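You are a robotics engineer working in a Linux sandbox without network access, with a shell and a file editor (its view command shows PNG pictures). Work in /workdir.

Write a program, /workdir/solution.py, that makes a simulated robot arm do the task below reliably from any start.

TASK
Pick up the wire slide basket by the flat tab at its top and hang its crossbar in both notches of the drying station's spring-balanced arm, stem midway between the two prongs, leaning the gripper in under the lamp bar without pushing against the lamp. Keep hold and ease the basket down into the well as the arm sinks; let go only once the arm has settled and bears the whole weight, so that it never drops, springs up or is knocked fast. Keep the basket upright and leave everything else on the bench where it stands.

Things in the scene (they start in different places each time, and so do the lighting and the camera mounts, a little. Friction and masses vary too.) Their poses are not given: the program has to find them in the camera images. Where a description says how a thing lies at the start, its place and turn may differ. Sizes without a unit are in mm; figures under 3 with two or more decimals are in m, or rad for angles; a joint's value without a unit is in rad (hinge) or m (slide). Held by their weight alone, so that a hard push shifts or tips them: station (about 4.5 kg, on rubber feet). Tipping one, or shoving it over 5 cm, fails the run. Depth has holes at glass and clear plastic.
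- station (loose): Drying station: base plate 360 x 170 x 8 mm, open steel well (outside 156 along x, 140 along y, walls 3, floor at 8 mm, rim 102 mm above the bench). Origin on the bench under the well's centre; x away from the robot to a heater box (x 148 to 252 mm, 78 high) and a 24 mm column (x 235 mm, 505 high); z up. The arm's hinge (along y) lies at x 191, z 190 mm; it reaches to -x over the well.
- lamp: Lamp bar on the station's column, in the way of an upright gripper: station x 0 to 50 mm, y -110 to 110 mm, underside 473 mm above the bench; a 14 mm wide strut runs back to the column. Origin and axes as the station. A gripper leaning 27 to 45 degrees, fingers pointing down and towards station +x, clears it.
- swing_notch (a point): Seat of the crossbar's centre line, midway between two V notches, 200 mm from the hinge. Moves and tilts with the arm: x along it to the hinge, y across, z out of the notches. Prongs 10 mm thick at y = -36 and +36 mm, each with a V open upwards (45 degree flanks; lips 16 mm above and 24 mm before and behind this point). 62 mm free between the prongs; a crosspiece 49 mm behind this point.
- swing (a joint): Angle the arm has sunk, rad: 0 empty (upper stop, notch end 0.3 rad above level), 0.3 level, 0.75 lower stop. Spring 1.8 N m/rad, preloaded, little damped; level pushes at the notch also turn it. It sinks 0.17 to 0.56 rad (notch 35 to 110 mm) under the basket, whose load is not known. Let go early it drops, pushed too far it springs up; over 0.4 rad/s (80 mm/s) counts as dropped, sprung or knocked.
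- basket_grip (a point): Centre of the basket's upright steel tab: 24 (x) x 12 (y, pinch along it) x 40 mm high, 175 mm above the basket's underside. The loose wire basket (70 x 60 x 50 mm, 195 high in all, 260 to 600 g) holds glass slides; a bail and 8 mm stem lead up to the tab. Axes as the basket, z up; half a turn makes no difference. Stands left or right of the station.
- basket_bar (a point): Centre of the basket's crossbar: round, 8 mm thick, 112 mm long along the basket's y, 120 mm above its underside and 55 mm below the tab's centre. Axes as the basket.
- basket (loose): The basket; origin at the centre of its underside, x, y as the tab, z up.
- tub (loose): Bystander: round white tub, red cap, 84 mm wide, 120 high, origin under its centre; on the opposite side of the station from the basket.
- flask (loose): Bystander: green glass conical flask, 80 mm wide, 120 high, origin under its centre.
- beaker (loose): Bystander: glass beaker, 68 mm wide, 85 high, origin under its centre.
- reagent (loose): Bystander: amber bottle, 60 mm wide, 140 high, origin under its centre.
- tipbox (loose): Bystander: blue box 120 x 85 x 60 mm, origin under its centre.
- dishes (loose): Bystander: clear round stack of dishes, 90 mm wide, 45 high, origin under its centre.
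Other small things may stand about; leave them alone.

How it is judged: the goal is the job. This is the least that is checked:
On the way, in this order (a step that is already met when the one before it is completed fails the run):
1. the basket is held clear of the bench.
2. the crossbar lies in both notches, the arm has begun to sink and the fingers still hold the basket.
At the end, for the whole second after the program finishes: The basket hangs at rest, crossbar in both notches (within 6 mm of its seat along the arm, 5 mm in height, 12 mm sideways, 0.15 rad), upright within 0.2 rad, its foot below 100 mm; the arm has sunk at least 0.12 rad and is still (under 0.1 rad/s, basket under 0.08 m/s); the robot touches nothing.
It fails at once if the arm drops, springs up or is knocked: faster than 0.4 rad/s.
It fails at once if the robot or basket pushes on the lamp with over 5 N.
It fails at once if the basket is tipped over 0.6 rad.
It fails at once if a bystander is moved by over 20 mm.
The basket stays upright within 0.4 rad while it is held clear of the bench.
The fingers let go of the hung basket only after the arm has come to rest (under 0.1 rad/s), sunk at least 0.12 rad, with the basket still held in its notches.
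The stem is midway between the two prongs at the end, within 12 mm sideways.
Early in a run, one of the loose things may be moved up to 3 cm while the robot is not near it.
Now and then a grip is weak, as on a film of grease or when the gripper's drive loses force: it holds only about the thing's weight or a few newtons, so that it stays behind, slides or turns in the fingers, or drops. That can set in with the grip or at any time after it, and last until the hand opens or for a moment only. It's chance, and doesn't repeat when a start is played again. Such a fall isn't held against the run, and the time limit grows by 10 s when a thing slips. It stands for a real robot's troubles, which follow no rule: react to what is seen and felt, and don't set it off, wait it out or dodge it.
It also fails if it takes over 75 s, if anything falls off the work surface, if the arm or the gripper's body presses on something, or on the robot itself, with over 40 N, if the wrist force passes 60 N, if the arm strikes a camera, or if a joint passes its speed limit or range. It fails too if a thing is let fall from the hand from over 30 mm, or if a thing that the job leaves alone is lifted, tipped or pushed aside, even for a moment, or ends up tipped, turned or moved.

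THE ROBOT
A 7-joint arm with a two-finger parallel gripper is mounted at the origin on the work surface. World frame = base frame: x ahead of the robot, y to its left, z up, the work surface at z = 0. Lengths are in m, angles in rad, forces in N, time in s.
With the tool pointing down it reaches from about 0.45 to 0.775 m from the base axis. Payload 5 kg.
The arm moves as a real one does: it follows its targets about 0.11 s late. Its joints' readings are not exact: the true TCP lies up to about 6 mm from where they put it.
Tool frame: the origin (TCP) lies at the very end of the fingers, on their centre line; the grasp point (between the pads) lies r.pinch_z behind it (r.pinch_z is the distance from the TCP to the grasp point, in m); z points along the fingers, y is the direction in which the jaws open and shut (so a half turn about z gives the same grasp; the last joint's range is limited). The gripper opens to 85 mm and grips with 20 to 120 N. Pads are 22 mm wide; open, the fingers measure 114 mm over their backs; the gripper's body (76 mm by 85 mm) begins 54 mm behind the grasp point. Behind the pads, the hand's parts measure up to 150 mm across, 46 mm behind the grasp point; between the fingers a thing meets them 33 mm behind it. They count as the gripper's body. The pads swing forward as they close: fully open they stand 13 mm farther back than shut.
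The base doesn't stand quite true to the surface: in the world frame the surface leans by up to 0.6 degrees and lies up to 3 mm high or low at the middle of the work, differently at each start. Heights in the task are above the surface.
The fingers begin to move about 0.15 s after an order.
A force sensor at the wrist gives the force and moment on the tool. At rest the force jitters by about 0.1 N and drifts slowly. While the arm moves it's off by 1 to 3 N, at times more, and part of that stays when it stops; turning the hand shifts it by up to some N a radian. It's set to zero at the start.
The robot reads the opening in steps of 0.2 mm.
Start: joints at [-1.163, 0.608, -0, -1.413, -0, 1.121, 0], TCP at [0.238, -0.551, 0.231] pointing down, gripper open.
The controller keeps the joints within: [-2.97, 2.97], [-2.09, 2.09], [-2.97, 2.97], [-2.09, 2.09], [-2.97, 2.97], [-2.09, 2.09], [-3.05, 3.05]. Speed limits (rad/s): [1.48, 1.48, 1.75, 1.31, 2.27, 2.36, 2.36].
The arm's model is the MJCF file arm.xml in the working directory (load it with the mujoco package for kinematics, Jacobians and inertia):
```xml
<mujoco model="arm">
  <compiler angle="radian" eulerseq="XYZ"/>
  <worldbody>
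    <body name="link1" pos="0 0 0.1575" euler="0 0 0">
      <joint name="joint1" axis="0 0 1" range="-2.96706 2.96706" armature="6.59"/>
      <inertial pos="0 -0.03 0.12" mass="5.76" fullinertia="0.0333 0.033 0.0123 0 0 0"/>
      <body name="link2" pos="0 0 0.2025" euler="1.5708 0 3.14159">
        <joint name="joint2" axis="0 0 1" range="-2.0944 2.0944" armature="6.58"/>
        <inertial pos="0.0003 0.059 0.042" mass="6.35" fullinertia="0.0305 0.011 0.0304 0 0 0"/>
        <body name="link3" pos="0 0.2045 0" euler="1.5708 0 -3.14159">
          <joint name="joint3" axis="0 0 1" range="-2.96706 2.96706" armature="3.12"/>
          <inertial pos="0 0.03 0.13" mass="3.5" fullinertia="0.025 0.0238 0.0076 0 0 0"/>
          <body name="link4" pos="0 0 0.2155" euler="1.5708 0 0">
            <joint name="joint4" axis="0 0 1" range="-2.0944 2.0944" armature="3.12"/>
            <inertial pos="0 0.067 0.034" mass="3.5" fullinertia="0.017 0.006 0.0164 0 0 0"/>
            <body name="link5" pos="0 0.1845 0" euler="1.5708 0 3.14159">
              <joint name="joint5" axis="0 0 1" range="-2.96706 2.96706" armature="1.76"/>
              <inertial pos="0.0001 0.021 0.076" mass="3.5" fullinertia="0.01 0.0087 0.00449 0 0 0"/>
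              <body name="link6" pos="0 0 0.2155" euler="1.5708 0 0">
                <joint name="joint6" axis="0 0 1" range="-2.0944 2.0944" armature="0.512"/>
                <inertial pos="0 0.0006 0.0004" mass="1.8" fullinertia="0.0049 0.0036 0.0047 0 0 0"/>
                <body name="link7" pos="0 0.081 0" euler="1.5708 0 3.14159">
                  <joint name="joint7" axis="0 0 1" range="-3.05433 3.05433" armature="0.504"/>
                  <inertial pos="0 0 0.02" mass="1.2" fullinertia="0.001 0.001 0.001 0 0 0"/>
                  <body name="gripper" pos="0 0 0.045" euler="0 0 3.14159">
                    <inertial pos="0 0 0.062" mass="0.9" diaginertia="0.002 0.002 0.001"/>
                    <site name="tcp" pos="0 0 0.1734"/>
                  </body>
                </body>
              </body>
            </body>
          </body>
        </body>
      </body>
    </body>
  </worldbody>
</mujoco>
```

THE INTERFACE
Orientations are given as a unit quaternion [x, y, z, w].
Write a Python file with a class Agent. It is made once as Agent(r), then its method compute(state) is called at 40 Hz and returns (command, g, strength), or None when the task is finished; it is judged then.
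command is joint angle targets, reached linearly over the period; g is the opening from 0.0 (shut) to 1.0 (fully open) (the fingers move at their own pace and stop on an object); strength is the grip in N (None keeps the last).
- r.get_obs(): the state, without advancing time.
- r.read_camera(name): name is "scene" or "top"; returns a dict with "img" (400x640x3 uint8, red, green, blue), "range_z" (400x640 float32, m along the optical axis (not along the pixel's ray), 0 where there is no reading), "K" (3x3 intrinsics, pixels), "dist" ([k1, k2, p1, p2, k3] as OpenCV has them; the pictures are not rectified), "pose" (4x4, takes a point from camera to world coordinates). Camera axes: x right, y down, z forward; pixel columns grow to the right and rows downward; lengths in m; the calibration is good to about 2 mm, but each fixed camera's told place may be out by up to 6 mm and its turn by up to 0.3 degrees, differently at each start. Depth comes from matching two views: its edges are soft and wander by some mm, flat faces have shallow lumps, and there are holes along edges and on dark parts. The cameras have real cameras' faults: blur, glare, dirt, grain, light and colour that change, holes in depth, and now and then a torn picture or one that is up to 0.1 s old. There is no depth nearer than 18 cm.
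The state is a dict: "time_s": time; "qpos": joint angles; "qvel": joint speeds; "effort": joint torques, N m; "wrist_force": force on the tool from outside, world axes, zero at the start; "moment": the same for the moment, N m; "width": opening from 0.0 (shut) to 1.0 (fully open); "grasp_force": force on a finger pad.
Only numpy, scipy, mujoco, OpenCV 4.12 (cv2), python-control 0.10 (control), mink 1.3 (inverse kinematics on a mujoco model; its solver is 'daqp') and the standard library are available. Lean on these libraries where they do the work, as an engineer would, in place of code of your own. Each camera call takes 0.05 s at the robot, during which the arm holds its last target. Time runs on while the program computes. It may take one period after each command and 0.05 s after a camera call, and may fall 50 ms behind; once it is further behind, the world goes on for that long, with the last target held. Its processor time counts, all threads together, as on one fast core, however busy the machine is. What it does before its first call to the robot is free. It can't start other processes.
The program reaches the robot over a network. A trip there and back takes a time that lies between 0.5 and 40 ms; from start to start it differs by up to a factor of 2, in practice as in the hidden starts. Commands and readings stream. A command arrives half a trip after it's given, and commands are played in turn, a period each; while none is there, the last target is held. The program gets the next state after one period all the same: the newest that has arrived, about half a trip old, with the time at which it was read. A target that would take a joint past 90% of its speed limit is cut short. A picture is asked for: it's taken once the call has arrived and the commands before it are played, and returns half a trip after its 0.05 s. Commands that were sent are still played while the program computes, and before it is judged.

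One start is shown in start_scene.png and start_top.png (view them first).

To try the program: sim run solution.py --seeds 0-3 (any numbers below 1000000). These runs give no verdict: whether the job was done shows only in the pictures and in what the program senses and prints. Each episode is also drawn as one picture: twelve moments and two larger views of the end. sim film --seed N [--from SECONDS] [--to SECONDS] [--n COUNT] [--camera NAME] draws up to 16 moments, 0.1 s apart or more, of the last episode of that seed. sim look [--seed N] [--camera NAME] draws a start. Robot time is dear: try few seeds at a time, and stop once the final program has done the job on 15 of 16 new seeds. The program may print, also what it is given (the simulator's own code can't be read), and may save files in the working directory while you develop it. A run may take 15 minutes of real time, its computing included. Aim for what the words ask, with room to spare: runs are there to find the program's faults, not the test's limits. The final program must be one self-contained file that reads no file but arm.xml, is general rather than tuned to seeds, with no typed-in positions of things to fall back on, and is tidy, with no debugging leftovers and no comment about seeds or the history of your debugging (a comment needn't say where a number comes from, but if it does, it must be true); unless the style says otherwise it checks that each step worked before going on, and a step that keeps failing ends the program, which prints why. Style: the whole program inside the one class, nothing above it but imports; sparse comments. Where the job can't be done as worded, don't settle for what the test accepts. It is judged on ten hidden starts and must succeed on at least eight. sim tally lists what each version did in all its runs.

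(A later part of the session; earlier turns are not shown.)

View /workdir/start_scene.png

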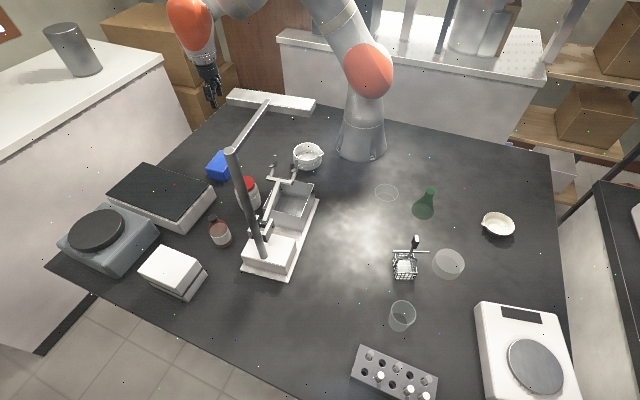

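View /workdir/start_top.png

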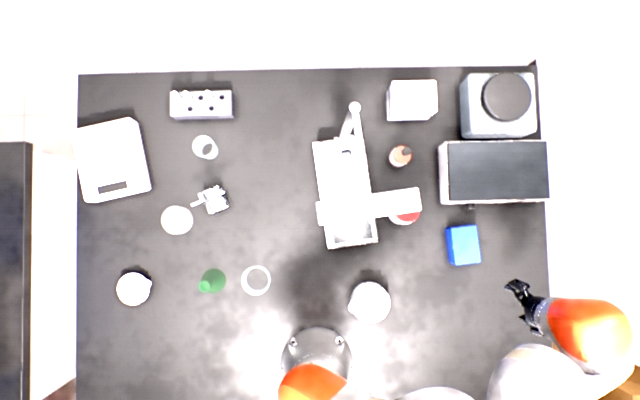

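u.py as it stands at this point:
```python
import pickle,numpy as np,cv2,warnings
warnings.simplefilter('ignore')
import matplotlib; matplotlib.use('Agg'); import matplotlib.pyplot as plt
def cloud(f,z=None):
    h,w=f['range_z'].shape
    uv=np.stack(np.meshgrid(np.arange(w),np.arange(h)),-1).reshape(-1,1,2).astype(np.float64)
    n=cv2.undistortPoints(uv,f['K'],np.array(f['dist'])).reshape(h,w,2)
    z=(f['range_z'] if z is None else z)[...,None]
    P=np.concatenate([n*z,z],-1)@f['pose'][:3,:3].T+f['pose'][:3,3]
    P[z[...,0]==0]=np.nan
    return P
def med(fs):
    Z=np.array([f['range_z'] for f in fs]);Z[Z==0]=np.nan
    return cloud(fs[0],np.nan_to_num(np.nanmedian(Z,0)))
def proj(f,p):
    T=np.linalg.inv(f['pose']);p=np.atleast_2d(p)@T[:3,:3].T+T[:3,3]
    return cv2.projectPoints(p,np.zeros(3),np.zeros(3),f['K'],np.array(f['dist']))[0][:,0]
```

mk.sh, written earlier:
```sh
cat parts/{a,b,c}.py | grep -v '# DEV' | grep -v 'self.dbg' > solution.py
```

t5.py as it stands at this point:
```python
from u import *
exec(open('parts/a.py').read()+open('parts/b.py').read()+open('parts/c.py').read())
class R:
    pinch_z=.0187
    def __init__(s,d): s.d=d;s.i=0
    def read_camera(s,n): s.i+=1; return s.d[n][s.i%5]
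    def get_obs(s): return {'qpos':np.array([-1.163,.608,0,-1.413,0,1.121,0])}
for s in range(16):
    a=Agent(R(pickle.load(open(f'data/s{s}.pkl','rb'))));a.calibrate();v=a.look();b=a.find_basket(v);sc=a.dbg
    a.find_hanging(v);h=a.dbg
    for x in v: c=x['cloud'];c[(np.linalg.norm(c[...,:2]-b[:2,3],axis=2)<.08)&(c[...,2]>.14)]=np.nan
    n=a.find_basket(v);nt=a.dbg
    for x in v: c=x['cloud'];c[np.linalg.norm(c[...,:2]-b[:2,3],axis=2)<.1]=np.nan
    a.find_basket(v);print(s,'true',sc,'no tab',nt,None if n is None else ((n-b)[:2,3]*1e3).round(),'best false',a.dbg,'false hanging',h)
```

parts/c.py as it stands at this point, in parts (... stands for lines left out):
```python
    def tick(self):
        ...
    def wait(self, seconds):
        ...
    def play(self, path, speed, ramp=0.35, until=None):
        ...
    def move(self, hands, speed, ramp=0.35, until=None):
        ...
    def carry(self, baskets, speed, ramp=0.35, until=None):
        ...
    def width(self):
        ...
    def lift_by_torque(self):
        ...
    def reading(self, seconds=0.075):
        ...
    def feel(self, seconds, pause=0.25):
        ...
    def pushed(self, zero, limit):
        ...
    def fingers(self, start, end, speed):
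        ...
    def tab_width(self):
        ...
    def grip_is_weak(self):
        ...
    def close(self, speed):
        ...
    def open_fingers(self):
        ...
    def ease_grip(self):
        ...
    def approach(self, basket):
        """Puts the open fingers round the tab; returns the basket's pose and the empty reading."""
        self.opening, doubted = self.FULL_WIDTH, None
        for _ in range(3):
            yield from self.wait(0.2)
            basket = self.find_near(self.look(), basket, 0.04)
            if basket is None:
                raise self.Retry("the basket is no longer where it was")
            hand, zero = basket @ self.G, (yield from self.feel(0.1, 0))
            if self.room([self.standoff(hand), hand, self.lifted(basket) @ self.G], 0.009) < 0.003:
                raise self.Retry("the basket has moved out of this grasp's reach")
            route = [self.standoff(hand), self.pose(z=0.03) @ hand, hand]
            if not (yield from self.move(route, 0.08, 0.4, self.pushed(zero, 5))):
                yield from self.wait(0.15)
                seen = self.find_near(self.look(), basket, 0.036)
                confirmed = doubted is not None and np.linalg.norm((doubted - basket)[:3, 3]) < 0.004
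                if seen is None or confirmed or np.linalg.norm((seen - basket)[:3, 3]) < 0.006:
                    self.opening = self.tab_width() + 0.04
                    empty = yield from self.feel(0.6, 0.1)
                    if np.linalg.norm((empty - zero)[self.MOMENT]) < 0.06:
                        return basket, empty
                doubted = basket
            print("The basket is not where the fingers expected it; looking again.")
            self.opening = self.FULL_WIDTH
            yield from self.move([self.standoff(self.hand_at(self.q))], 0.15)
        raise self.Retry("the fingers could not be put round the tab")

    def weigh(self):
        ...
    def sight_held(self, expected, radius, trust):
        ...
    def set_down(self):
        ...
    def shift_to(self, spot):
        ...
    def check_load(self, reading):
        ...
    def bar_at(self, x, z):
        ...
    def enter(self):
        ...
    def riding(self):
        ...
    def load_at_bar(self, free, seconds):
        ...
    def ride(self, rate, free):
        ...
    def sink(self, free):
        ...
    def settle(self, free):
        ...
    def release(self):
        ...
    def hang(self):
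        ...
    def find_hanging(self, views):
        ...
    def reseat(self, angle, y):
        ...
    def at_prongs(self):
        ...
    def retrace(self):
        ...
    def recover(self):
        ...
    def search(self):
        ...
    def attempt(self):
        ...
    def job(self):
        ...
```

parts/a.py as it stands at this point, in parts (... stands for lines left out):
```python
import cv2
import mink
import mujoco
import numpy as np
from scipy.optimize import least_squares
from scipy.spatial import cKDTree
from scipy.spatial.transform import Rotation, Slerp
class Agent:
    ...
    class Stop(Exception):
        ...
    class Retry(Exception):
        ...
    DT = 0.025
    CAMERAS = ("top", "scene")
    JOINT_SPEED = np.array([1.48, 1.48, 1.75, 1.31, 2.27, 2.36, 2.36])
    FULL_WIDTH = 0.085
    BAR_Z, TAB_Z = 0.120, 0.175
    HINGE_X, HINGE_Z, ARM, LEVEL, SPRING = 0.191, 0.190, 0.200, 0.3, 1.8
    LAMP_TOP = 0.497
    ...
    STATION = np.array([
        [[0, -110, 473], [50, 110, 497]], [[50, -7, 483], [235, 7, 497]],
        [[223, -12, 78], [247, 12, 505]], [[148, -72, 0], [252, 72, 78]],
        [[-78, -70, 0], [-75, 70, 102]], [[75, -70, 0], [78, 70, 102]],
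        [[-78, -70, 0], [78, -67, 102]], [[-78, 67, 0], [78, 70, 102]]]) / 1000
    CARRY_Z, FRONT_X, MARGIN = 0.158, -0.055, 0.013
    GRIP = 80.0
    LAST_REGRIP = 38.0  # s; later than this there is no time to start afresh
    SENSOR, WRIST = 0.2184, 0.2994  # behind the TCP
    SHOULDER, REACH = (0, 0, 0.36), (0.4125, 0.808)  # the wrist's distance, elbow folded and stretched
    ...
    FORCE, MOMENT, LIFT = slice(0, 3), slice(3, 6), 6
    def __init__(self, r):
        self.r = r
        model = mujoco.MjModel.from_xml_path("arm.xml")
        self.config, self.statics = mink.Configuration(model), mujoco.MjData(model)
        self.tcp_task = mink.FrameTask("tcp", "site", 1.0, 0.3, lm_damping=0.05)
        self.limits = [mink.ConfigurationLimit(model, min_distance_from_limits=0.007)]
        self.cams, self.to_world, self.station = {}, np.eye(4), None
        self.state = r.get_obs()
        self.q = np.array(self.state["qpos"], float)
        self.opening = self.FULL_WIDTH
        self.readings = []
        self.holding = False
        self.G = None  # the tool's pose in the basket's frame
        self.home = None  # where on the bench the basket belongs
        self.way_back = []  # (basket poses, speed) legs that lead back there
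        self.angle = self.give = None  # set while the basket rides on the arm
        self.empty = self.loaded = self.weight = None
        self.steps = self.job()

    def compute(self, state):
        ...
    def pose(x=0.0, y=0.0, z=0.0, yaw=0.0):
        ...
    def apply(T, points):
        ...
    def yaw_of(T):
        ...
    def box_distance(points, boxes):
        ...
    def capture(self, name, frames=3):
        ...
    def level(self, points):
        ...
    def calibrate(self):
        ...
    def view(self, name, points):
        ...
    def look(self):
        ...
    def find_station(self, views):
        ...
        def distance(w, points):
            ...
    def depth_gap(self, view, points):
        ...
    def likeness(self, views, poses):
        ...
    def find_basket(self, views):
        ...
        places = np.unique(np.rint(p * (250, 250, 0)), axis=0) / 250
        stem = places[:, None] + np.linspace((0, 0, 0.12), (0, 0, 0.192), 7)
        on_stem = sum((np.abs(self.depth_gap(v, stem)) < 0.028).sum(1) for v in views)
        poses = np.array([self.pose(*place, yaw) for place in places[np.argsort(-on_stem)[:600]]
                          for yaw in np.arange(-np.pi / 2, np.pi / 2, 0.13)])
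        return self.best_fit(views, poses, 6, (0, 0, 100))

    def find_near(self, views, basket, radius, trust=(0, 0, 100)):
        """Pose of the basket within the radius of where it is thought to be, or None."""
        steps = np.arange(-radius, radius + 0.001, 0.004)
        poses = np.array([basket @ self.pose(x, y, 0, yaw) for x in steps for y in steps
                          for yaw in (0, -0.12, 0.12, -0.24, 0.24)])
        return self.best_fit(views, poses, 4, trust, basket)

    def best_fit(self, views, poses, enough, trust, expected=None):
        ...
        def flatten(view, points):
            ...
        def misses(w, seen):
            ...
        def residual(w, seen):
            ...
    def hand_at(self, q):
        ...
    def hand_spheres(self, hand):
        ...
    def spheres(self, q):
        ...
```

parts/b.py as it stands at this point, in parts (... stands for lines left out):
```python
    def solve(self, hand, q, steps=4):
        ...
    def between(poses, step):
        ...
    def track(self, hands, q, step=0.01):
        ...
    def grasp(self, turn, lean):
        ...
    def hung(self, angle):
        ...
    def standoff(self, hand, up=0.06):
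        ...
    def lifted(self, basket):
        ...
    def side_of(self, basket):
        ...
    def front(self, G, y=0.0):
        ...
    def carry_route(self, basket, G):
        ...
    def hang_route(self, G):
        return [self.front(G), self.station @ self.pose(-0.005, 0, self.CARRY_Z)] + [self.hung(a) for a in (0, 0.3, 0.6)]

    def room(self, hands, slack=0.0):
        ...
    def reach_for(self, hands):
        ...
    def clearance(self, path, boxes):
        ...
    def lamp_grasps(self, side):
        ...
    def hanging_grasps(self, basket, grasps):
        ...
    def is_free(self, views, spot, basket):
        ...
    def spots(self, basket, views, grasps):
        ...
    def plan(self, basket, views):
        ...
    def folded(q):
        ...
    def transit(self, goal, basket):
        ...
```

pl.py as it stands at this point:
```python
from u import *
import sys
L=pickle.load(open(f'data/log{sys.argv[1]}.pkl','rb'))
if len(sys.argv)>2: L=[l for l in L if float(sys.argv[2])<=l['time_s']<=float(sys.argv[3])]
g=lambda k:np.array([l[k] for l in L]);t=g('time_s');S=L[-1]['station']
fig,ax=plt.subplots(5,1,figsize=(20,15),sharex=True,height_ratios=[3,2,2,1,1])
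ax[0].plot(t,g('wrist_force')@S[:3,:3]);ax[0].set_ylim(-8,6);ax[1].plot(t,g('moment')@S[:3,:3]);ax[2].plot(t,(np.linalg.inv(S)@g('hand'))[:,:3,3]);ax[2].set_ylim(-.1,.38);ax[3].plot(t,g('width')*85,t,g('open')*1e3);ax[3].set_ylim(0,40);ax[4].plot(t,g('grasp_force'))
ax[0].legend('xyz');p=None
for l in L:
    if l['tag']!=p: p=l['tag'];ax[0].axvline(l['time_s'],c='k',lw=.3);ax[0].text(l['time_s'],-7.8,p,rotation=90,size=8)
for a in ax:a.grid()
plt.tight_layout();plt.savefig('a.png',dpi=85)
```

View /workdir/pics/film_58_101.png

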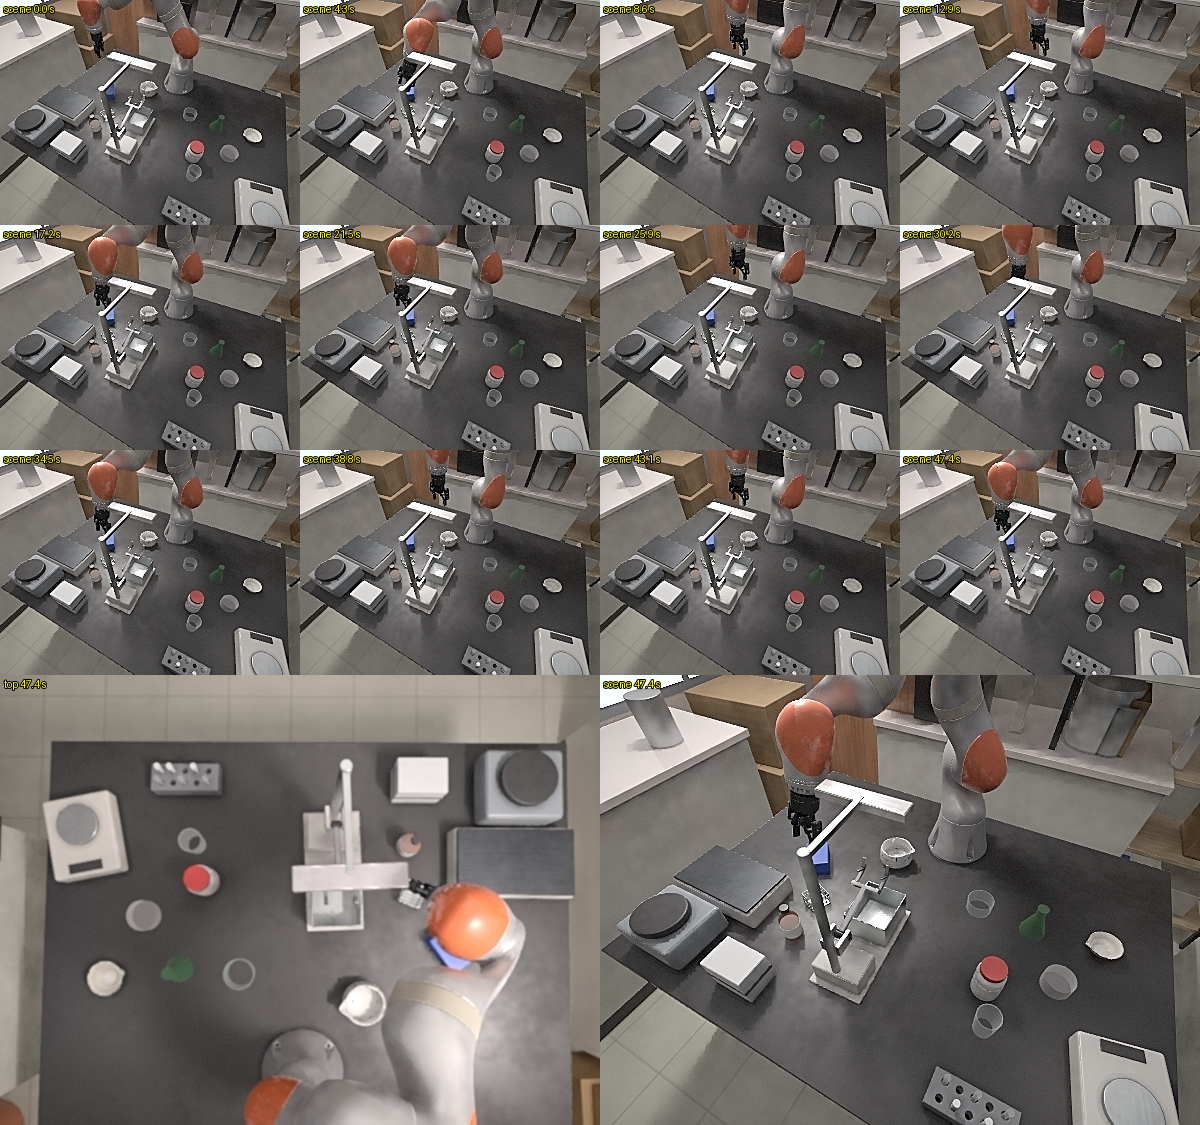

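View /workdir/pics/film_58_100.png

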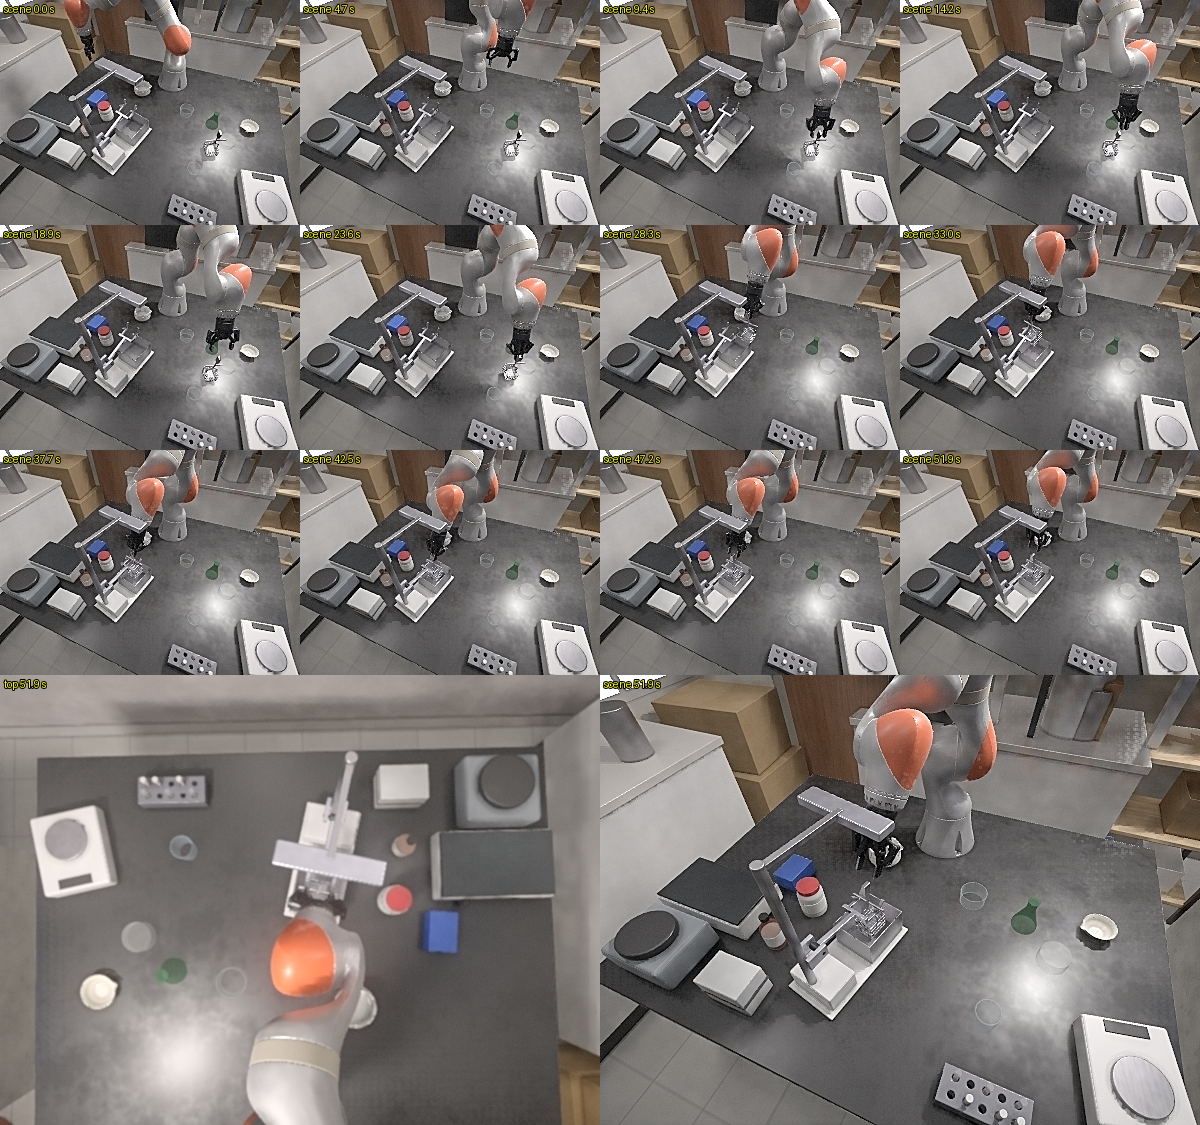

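```bash
cd /workdir; python - <<'E'
def sub(s,a,b):
    assert a in s,a
    return s.replace(a,b)
s=open('parts/c.py').read()
s=sub(s,'''            basket = self.find_near(self.look(), basket, 0.04)
            if basket is None:
                raise self.Retry("the basket is no longer where it was")
''','''            seen = self.find_near(self.look(), basket, 0.04)
            if seen is not None:
                basket = seen
            elif not self.hand_hides_it:
                # If a fresh search finds it and it vanishes again, the hand is in the cameras' way.
                self.hand_hides_it = True
                raise self.Retry("the basket is hidden or has moved")
''')
open('parts/c.py','w').write(s)
s=open('parts/a.py').read()
s=sub(s,"        self.holding = False\n","        self.holding = self.hand_hides_it = False\n")
s=sub(s,"radius, trust=(0, 0, 100))","radius, trust=(0.5, 0.5, 100))")
s=sub(s,'''        poses = np.array([basket @ self.pose(x, y, 0, yaw) for x in steps for y in steps
                          for yaw in (0, -0.12, 0.12, -0.24, 0.24)])''','''        shifts = sorted(((x, y) for x in steps for y in steps), key=lambda shift: np.hypot(*shift))
        poses = np.array([basket @ self.pose(x, y, 0, yaw) for x, y in shifts
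                          for yaw in (0, -0.12, 0.12, -0.24, 0.24)])''')
open('parts/a.py','w').write(s)
s=open('parts/b.py').read()
s=sub(s,"        return [self.front(G), self.station @ self.pose(-0.005, 0, self.CARRY_Z)] + [self.hung(a) for a in (0, 0.3, 0.6)]","        over = self.station @ self.pose(-0.005, 0, self.CARRY_Z)\n        return [self.front(G), over] + [self.hung(a) for a in (0, 0.3, 0.6)]")
open('parts/b.py','w').write(s)
E
bash mk.sh; cat parts/{a,b,c,log}.py > dev.py; sim run dev.py --seeds 101,10,12
```

```text
seed 101: ran (67.74 s, 3.95 s of it while the program computed)
  peaks (forces smoothed over 0.04 s; joint_speed as a share of its limit): {'wrist_N': 13.88, 'joint_speed': 0.65}
  printed:
    key 385737
    plan 30 True [ 0.553 -0.3  ] [ 0.511 -0.089] 1.0583
    The basket is not where the fingers expected it; looking again.
    8.9 s: the basket is hidden or has moved; trying again.
    plan 15 True [ 0.534 -0.312] [ 0.511 -0.089] 12.3667
    setdown 0.04 [ 0.3 -0.3 -1.9]
    plan 66 False [ 0.441 -0.291] [ 0.511 -0.089] 28.725
    WEIGH [5.22 5.5 ]
    sight [ 0.7 -2.  -0. ] 6
    sight [ 0.5 -0.4 -0.2] 14
    left 0.21 [ 0.11  0.21 -0.02] [-0.013 -0.026  0.021] 0.453 [ 0.3 -0.2  2.9 15.7]
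    left -0.12 [-0.    0.43 -0.36] [-0.023 -0.017  0.022] 0.433 [ 0.3 -0.2  3.  15.8]
    left 0.1 [ 0.08 -0.28 -0.2 ] [ 0.022 -0.026  0.014] 0.445 [ 0.3 -0.2  2.9 15.8]
    62.3 s: let go with +0.06 N of 5.22 N left on the hand.
    Done: arm sunk 0.45 rad, stem +2 mm from the middle.
seed 10: ran (37.37 s, 1.57 s of it while the program computed)
  peaks (forces smoothed over 0.04 s; joint_speed as a share of its limit): {'wrist_N': 6.06, 'joint_speed': 0.52}
  printed:
    key 250402
    plan 29 False [ 0.616 -0.174] [ 0.599 -0.002] 0.95
    WEIGH [4.56 4.74]
    sight [ 2.3  0.1 -0. ] 7
    sight [0.4 1.2 0.1] 11
    left -0.02 [-0.15  0.5  -0.06] [-0.023  0.026  0.005] 0.386 [ 2.   0.  -0.5  2.3]
    32.0 s: let go with -0.01 N of 4.56 N left on the hand.
    Done: arm sunk 0.39 rad, stem -1 mm from the middle.
seed 12: ran (38.93 s, 1.79 s of it while the program computed)
  peaks (forces smoothed over 0.04 s; joint_speed as a share of its limit): {'wrist_N': 5.86, 'joint_speed': 0.56}
  printed:
    key 227295
    plan 66 False [ 0.597 -0.267] [0.489 0.142] 1.075
    WEIGH [3.25 3.56]
    sight [-0.8  3.4 -0. ] 9
    sight [ 2.7 -4.8 -2.4] 10
    left -0.25 [ 0.51  0.21 -0.42] [ 0.041 -0.001  0.015] 0.238 [ 0.6 -0.  -1.6  2.8]
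    left 0.03 [-0.03  0.07  0.02] [ 0.026 -0.003  0.029] 0.261 [ 0.6 -0.  -1.3  3.5]
    33.6 s: let go with -0.02 N of 3.25 N left on the hand.
    Done: arm sunk 0.26 rad, stem +1 mm from the middle.
seed 10 drawn, picture: /workdir/pics/film_61_10.png
seed 12 drawn, picture: /workdir/pics/film_61_12.png
seed 101 drawn, picture: /workdir/pics/film_61_101.png
3 run
```

```bash
cd /workdir; bash mk.sh; md5sum solution.py; grep -n -i "DEV\|dbg\|seed [0-9]\|pickle" solution.py; awk 'length>120' solution.py; sim run solution.py --seeds 200-207
```

```text
e59f67a7ba8c544dc1b88b2a8f3c7a69  solution.py
seed 200: ran (61.77 s, 2.73 s of it while the program computed)
  peaks (forces smoothed over 0.04 s; joint_speed as a share of its limit): {'wrist_N': 7.16, 'joint_speed': 0.65}
  printed:
    56.4 s: let go with -0.16 N of 5.13 N left on the hand.
    Done: arm sunk 0.44 rad, stem -1 mm from the middle.
seed 201: ran (38.8 s, 1.31 s of it while the program computed)
  peaks (forces smoothed over 0.04 s; joint_speed as a share of its limit): {'wrist_N': 5.96, 'joint_speed': 0.65}
  printed:
    33.4 s: let go with -0.09 N of 4.46 N left on the hand.
    Done: arm sunk 0.38 rad, stem +0 mm from the middle.
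seed 202: ran (34.91 s, 1.35 s of it while the program computed)
  peaks (forces smoothed over 0.04 s; joint_speed as a share of its limit): {'wrist_N': 5.36, 'joint_speed': 0.64}
  printed:
    29.7 s: let go with -0.02 N of 3.38 N left on the hand.
    Done: arm sunk 0.27 rad, stem -0 mm from the middle.
seed 203: ran (39.6 s, 1.5 s of it while the program computed)
  peaks (forces smoothed over 0.04 s; joint_speed as a share of its limit): {'wrist_N': 5.92, 'joint_speed': 0.65}
  printed:
    34.2 s: let go with -0.12 N of 4.44 N left on the hand.
    Done: arm sunk 0.37 rad, stem +1 mm from the middle.
seed 204: ran (40.05 s, 1.51 s of it while the program computed)
  peaks (forces smoothed over 0.04 s; joint_speed as a share of its limit): {'wrist_N': 5.4, 'joint_speed': 0.65}
  printed:
    34.7 s: let go with +0.02 N of 3.98 N left on the hand.
    Done: arm sunk 0.34 rad, stem +4 mm from the middle.
seed 205: ran (60.01 s, 2.14 s of it while the program computed)
  peaks (forces smoothed over 0.04 s; joint_speed as a share of its limit): {'wrist_N': 11.53, 'joint_speed': 0.65}
  printed:
    54.8 s: let go with +0.24 N of 5.65 N left on the hand.
    Done: arm sunk 0.51 rad, stem -1 mm from the middle.
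seed 206: ran (50.98 s, 2.49 s of it while the program computed)
  peaks (forces smoothed over 0.04 s; joint_speed as a share of its limit): {'wrist_N': 10.29, 'joint_speed': 0.65}
  printed:
    45.7 s: let go with +0.07 N of 2.90 N left on the hand.
    Done: arm sunk 0.21 rad, stem +0 mm from the middle.
seed 207: ran (62.03 s, 2.45 s of it while the program computed)
  peaks (forces smoothed over 0.04 s; joint_speed as a share of its limit): {'wrist_N': 7.03, 'joint_speed': 0.65}
  printed:
    The basket is not where the fingers expected it; looking again.
    56.6 s: let go with +0.07 N of 4.98 N left on the hand.
    Done: arm sunk 0.42 rad, stem +1 mm from the middle.
seed 200 drawn, picture: /workdir/pics/film_69_200.png
seed 201 drawn, picture: /workdir/pics/film_69_201.png
seed 202 drawn, picture: /workdir/pics/film_69_202.png
seed 203 drawn, picture: /workdir/pics/film_69_203.png
seed 204 drawn, picture: /workdir/pics/film_69_204.png
seed 205 drawn, picture: /workdir/pics/film_69_205.png
seed 206 drawn, picture: /workdir/pics/film_69_206.png
seed 207 drawn, picture: /workdir/pics/film_69_207.png
8 run
```

```bash
cd /workdir; md5sum solution.py; sim run solution.py --seeds 208-215; python - <<'E'
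import cv2,glob,numpy as np
for name,seeds in (('a',range(200,208)),('b',range(208,216))):
    T=[]
    for s in seeds:
        im=cv2.imread(sorted(glob.glob(f'pics/film_*_{s}.png'))[-1])
        t=im[735:1065,700:1130].copy();cv2.putText(t,str(s),(5,20),0,.7,(0,255,255),2);T.append(t)
    cv2.imwrite(name+'.png',np.vstack([np.hstack(T[:4]),np.hstack(T[4:])]))
E
```

View /workdir/a.png

View /workdir/b.png

```text
e59f67a7ba8c544dc1b88b2a8f3c7a69  solution.py
seed 208: ran (42.12 s, 2.23 s of it while the program computed)
  peaks (forces smoothed over 0.04 s; joint_speed as a share of its limit): {'wrist_N': 7.36, 'joint_speed': 0.65}
  printed:
    36.7 s: let go with +0.05 N of 5.79 N left on the hand.
    Done: arm sunk 0.52 rad, stem -2 mm from the middle.
seed 209: ran (38.7 s, 2.42 s of it while the program computed)
  peaks (forces smoothed over 0.04 s; joint_speed as a share of its limit): {'wrist_N': 6.19, 'joint_speed': 0.55}
  printed:
    33.4 s: let go with +0.17 N of 4.70 N left on the hand.
    Done: arm sunk 0.40 rad, stem +0 mm from the middle.
seed 210: ran (36.88 s, 2.3 s of it while the program computed)
  peaks (forces smoothed over 0.04 s; joint_speed as a share of its limit): {'wrist_N': 6.25, 'joint_speed': 0.57}
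  printed:
    31.7 s: let go with -0.01 N of 3.57 N left on the hand.
    Done: arm sunk 0.30 rad, stem -2 mm from the middle.
seed 211: ran (70.92 s, 3.9 s of it while the program computed)
  peaks (forces smoothed over 0.04 s; joint_speed as a share of its limit): {'wrist_N': 8.0, 'joint_speed': 0.65}
  printed:
    12.7 s: a weight of 8.6 N is not the basket's; trying again.
    65.5 s: let go with +0.01 N of 5.89 N left on the hand.
    Done: arm sunk 0.52 rad, stem -0 mm from the middle.
seed 212: ran (39.02 s, 1.98 s of it while the program computed)
  peaks (forces smoothed over 0.04 s; joint_speed as a share of its limit): {'wrist_N': 5.91, 'joint_speed': 0.65}
  printed:
    33.6 s: let go with +0.03 N of 4.40 N left on the hand.
    Done: arm sunk 0.37 rad, stem +0 mm from the middle.
seed 213: ran (40.54 s, 2.35 s of it while the program computed)
  peaks (forces smoothed over 0.04 s; joint_speed as a share of its limit): {'wrist_N': 6.08, 'joint_speed': 0.65}
  printed:
    35.2 s: let go with +0.06 N of 4.60 N left on the hand.
    Done: arm sunk 0.40 rad, stem -1 mm from the middle.
seed 214: ran (59.78 s, 4.04 s of it while the program computed)
  peaks (forces smoothed over 0.04 s; joint_speed as a share of its limit): {'wrist_N': 13.21, 'joint_speed': 0.65}
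  printed:
    The basket is not where the fingers expected it; looking again.
    9.0 s: the basket has moved out of this grasp's reach; trying again.
    54.3 s: let go with -0.01 N of 3.02 N left on the hand.
    Done: arm sunk 0.22 rad, stem -0 mm from the middle.
seed 215: ran (40.03 s, 1.88 s of it while the program computed)
  peaks (forces smoothed over 0.04 s; joint_speed as a share of its limit): {'wrist_N': 5.17, 'joint_speed': 0.65}
  printed:
    34.5 s: let go with -0.03 N of 3.38 N left on the hand.
    Done: arm sunk 0.26 rad, stem +2 mm from the middle.
seed 208 drawn, picture: /workdir/pics/film_77_208.png
seed 209 drawn, picture: /workdir/pics/film_77_209.png
seed 210 drawn, picture: /workdir/pics/film_77_210.png
seed 211 drawn, picture: /workdir/pics/film_77_211.png
seed 212 drawn, picture: /workdir/pics/film_77_212.png
seed 213 drawn, picture: /workdir/pics/film_77_213.png
seed 214 drawn, picture: /workdir/pics/film_77_214.png
seed 215 drawn, picture: /workdir/pics/film_77_215.png
8 run
```

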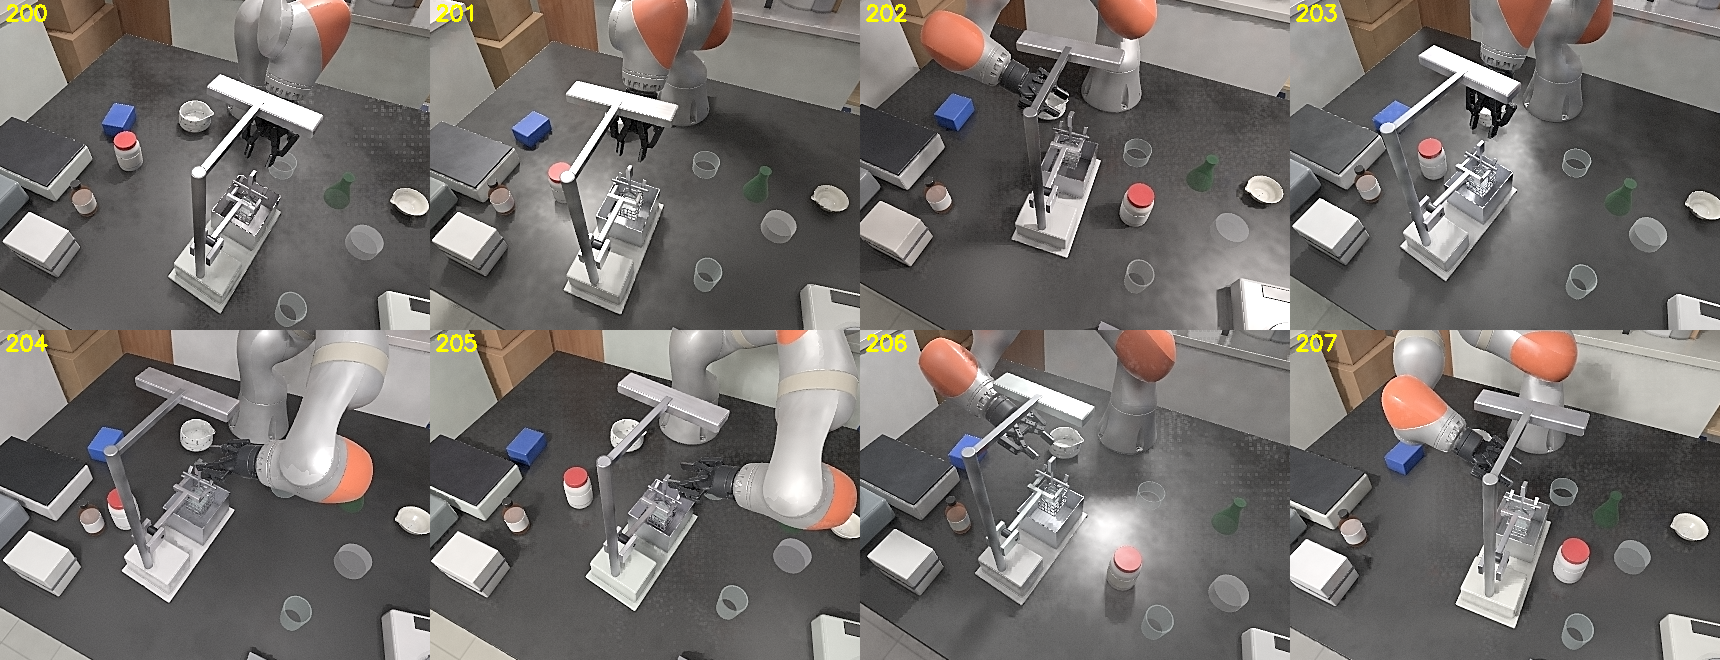

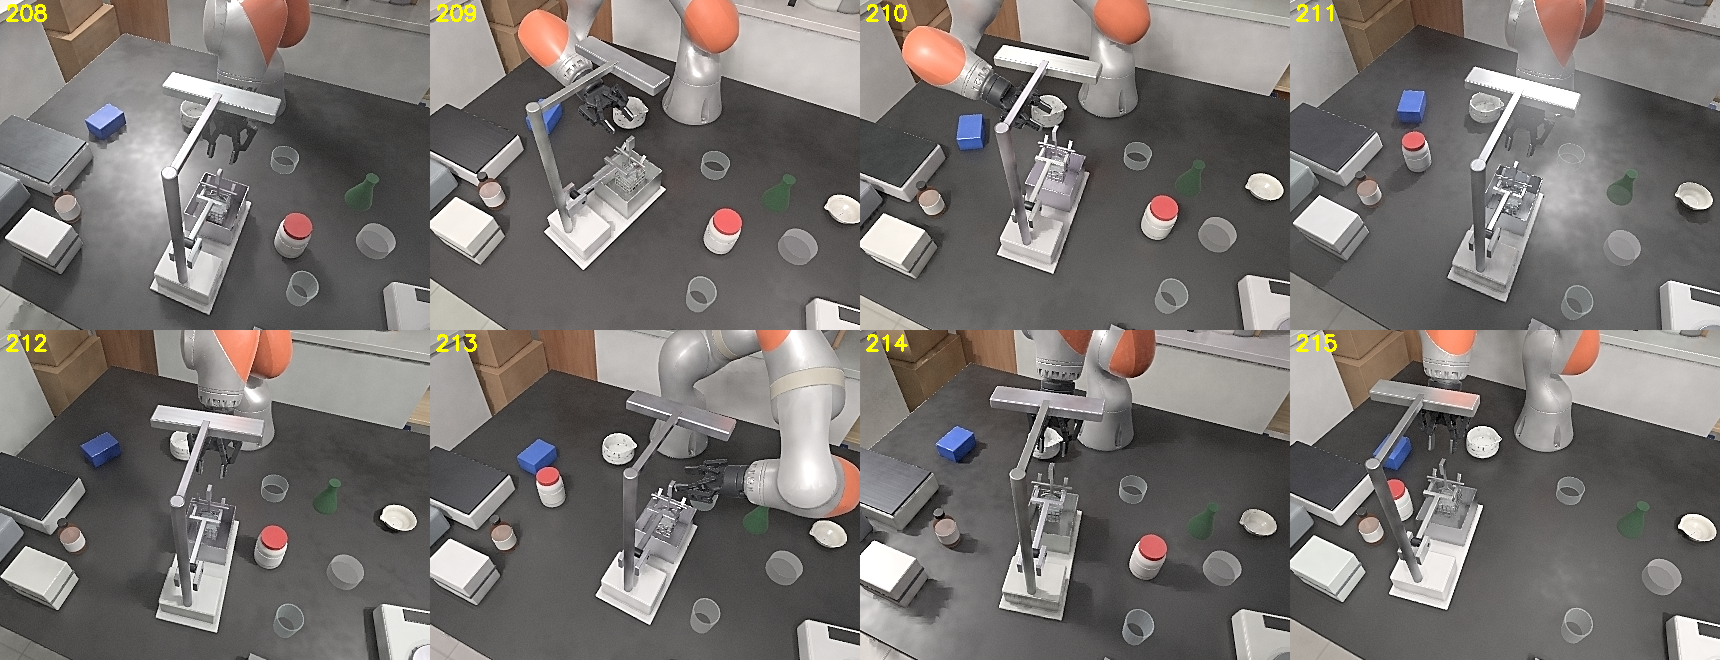

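```bash
cd /workdir; sim film --seed 211 --from 7 --to 13 --n 6 --camera top; cp $(ls -t pics/part* | head -1) b.png
cat parts/{a,b,c,log}.py > dev.py; cat >> dev.py <<'E'
_L=Agent
class Agent(_L):
    def hang(s):
        raise s.Stop('test ends')
        yield
    def recover(s):
        raise s.Stop('test ends')
        yield
E
sim run dev.py --seeds 211 | tee o.txt; K=$(grep -o 'key [0-9]*' o.txt | cut -d' ' -f2); cat > t6.py <<'E'
from u import *
import sys
exec(open('solution.py').read())
np.set_printoptions(suppress=True,precision=2,linewidth=220)
class R:
    pinch_z=.0187
    def get_obs(s): return {'qpos':np.zeros(7)}
a=Agent(R());L=pickle.load(open(f'data/log{sys.argv[1]}.pkl','rb'));m=a.config.model;d=mujoco.MjData(m)
for l in L[::8]:
    if l['time_s']<4: continue
    a.station=l['station'];d.qpos[:]=l['qpos'];mujoco.mj_forward(m,d)
    print(round(l['time_s'],1),l['tag'][:22].ljust(22),'tau',l['effort']-d.qfrc_bias,'F',l['wrist_force'],'q4 %.4f'%l['qpos'][3],'clear',round(a.clearance([l['qpos']],a.STATION)*1e3))
E
python t6.py $K
```

View /workdir/b.png

```text
picture: /workdir/pics/part_3_211.png
seed 211: ran (13.78 s, 1.21 s of it while the program computed)
  peaks (forces smoothed over 0.04 s; joint_speed as a share of its limit): {'wrist_N': 7.87, 'joint_speed': 0.65}
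  printed:
    key 708834
    plan 28 False [0.637 0.241] [0.555 0.067] 1.05
    WEIGH [8.42 6.24]
    12.4 s: a weight of 8.4 N is not the basket's; trying again.
    Giving up: test ends.
seed 211 drawn, picture: /workdir/pics/film_78_211.png
1 run
4.1                        tau [-4.54  9.23 -2.81  2.11 -0.86 -0.47 -0.18] F [-1.48  0.55  1.18] q4 -1.8964 clear 165
4.3                        tau [-15.24  32.12  -6.08   8.08  -2.4   -1.75  -0.6 ] F [-5.29  1.56  1.52] q4 -1.9049 clear 183
4.5                        tau [-2.04  6.73 -1.12  0.55 -0.46 -0.26 -0.12] F [-0.51  0.31  0.13] q4 -1.8135 clear 126
4.7                        tau [ 0.33  2.06 -0.17 -0.61 -0.08  0.    0.01] F [ 0.1  -0.89  1.  ] q4 -1.6938 clear 62
4.9                        tau [ -1.77 -18.43   2.15  -4.05   1.57   1.11  -0.02] F [ 2.66  1.11 -0.46] q4 -1.5818 clear 33
5.1 approach/wait          tau [ -1.79 -13.79   1.23  -2.6    1.12   0.8    0.01] F [ 0.63  1.35 -1.01] q4 -1.5297 clear 37
5.3 approach/feel/wait     tau [-0.31 -0.64 -0.11 -0.29  0.06  0.05 -0.01] F [-1.03  0.76  0.03] q4 -1.5244 clear 22
6.3 approach               tau [-0.24 -0.16 -0.19 -0.14 -0.03  0.06  0.02] F [-0.9   0.79 -0.02] q4 -1.5243 clear 21
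6.5 approach               tau [-0.29  3.7  -0.35 -0.54  0.06 -0.08  0.17] F [-0.65  0.78  0.77] q4 -1.5233 clear 22
6.7 approach               tau [-1.45  1.36 -0.06 -0.78  0.04 -0.1  -0.07] F [-0.01  0.98  0.9 ] q4 -1.5226 clear 20
6.9 approach               tau [-0.35  0.2  -0.17 -0.09  0.05  0.02  0.01] F [-0.78  1.   -0.19] q4 -1.5253 clear 17
7.1 approach               tau [-0.53  0.22 -0.27 -0.12  0.06  0.04 -0.03] F [-0.66  0.39  0.43] q4 -1.5270 clear 15
7.3 approach               tau [-4.7   0.92 -3.29 -1.75  0.24  0.03  0.05] F [-0.71  1.08 -0.1 ] q4 -1.5277 clear 14
7.5 approach               tau [-1.6  -0.22 -1.33 -0.44  0.03  0.02  0.04] F [-1.08  0.6  -0.47] q4 -1.5331 clear 16
7.7 approach               tau [-0.59 -3.98 -0.21  0.72  0.03  0.27 -0.09] F [-0.87  0.81 -0.03] q4 -1.5398 clear 21
7.9 approach/wait          tau [-0.35 -1.1  -0.18  0.02 -0.    0.09 -0.04] F [-0.9   0.65 -0.1 ] q4 -1.5418 clear 23
8.8 approach/feel/wait     tau [-0.31 -0.13 -0.17 -0.2   0.01  0.04 -0.05] F [-0.56  0.71  0.38] q4 -1.5419 clear 23
9.0 approach/feel/wait     tau [-0.3  -0.14 -0.18 -0.18  0.02  0.05 -0.01] F [-0.54  0.91  0.29] q4 -1.5419 clear 23
9.2 approach/feel/wait     tau [-0.29 -0.14 -0.17 -0.21  0.03  0.03  0.02] F [-0.74  0.99  0.46] q4 -1.5419 clear 23
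9.4 close/fingers          tau [-0.28 -0.11 -0.17 -0.22  0.02  0.04  0.03] F [-0.52  0.86  0.2 ] q4 -1.5419 clear 23
9.6 close/fingers          tau [-0.27 -0.14 -0.19 -0.18  0.03  0.03 -0.01] F [-0.48  0.78  0.49] q4 -1.5419 clear 23
9.8 close/fingers          tau [-0.33 -0.14 -0.2  -0.16 -0.01  0.02 -0.01] F [-0.53  0.78  0.49] q4 -1.5419 clear 23
10.0 close/fingers          tau [-0.31 -0.17 -0.16 -0.21  0.01  0.03  0.01] F [-0.69  0.9   0.22] q4 -1.5419 clear 23
10.2 close/fingers          tau [-1.03  0.66 -0.76 -1.33 -0.02  0.57 -0.01] F [0.43 3.26 1.74] q4 -1.5417 clear 23
10.4 close/wait             tau [-1.97 -2.97 -1.63  2.02 -0.13 -1.28  0.12] F [-12.7   -4.72  14.79] q4 -1.5419 clear 23
10.6 close/wait             tau [-0.32 -2.46 -0.66  1.05 -0.22 -0.08 -0.03] F [-0.57  0.78 -3.46] q4 -1.5420 clear 23
10.8 weigh/carry            tau [-0.3  -2.74 -0.73  1.14 -0.21 -0.04 -0.05] F [-0.24  1.14 -3.82] q4 -1.5420 clear 23
11.0 weigh/carry            tau [-0.66 -6.42 -1.18  2.71 -0.36 -0.29 -0.06] F [-0.93  1.15 -6.05] q4 -1.5415 clear 23
11.2 weigh/carry            tau [-0.33 -4.12 -1.01  2.21 -0.32 -0.36  0.02] F [-0.41  1.15 -6.04] q4 -1.5385 clear 20
11.4 weigh/carry            tau [-0.76 -2.7  -1.45  1.89 -0.35 -0.47  0.03] F [-0.88  0.5  -5.89] q4 -1.5348 clear 17
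11.6 weigh/feel/wait        tau [-2.76 -4.69 -2.96  2.48 -0.5  -0.4   0.02] F [-0.72  1.05 -5.79] q4 -1.5332 clear 16
11.8 weigh/feel/wait        tau [-2.83 -5.52 -2.97  2.65 -0.45 -0.36 -0.  ] F [-0.69  1.03 -6.04] q4 -1.5332 clear 16
12.0 weigh/feel/wait        tau [-2.81 -5.53 -2.94  2.68 -0.45 -0.36  0.01] F [-0.72  0.98 -6.11] q4 -1.5332 clear 16
12.2 weigh/feel/wait        tau [-2.82 -5.55 -2.97  2.68 -0.46 -0.34  0.01] F [-0.59  0.66 -5.65] q4 -1.5332 clear 16
12.4 weigh/feel/wait        tau [-2.83 -5.52 -2.92  2.69 -0.45 -0.36 -0.01] F [-0.79  0.84 -6.11] q4 -1.5332 clear 16
```

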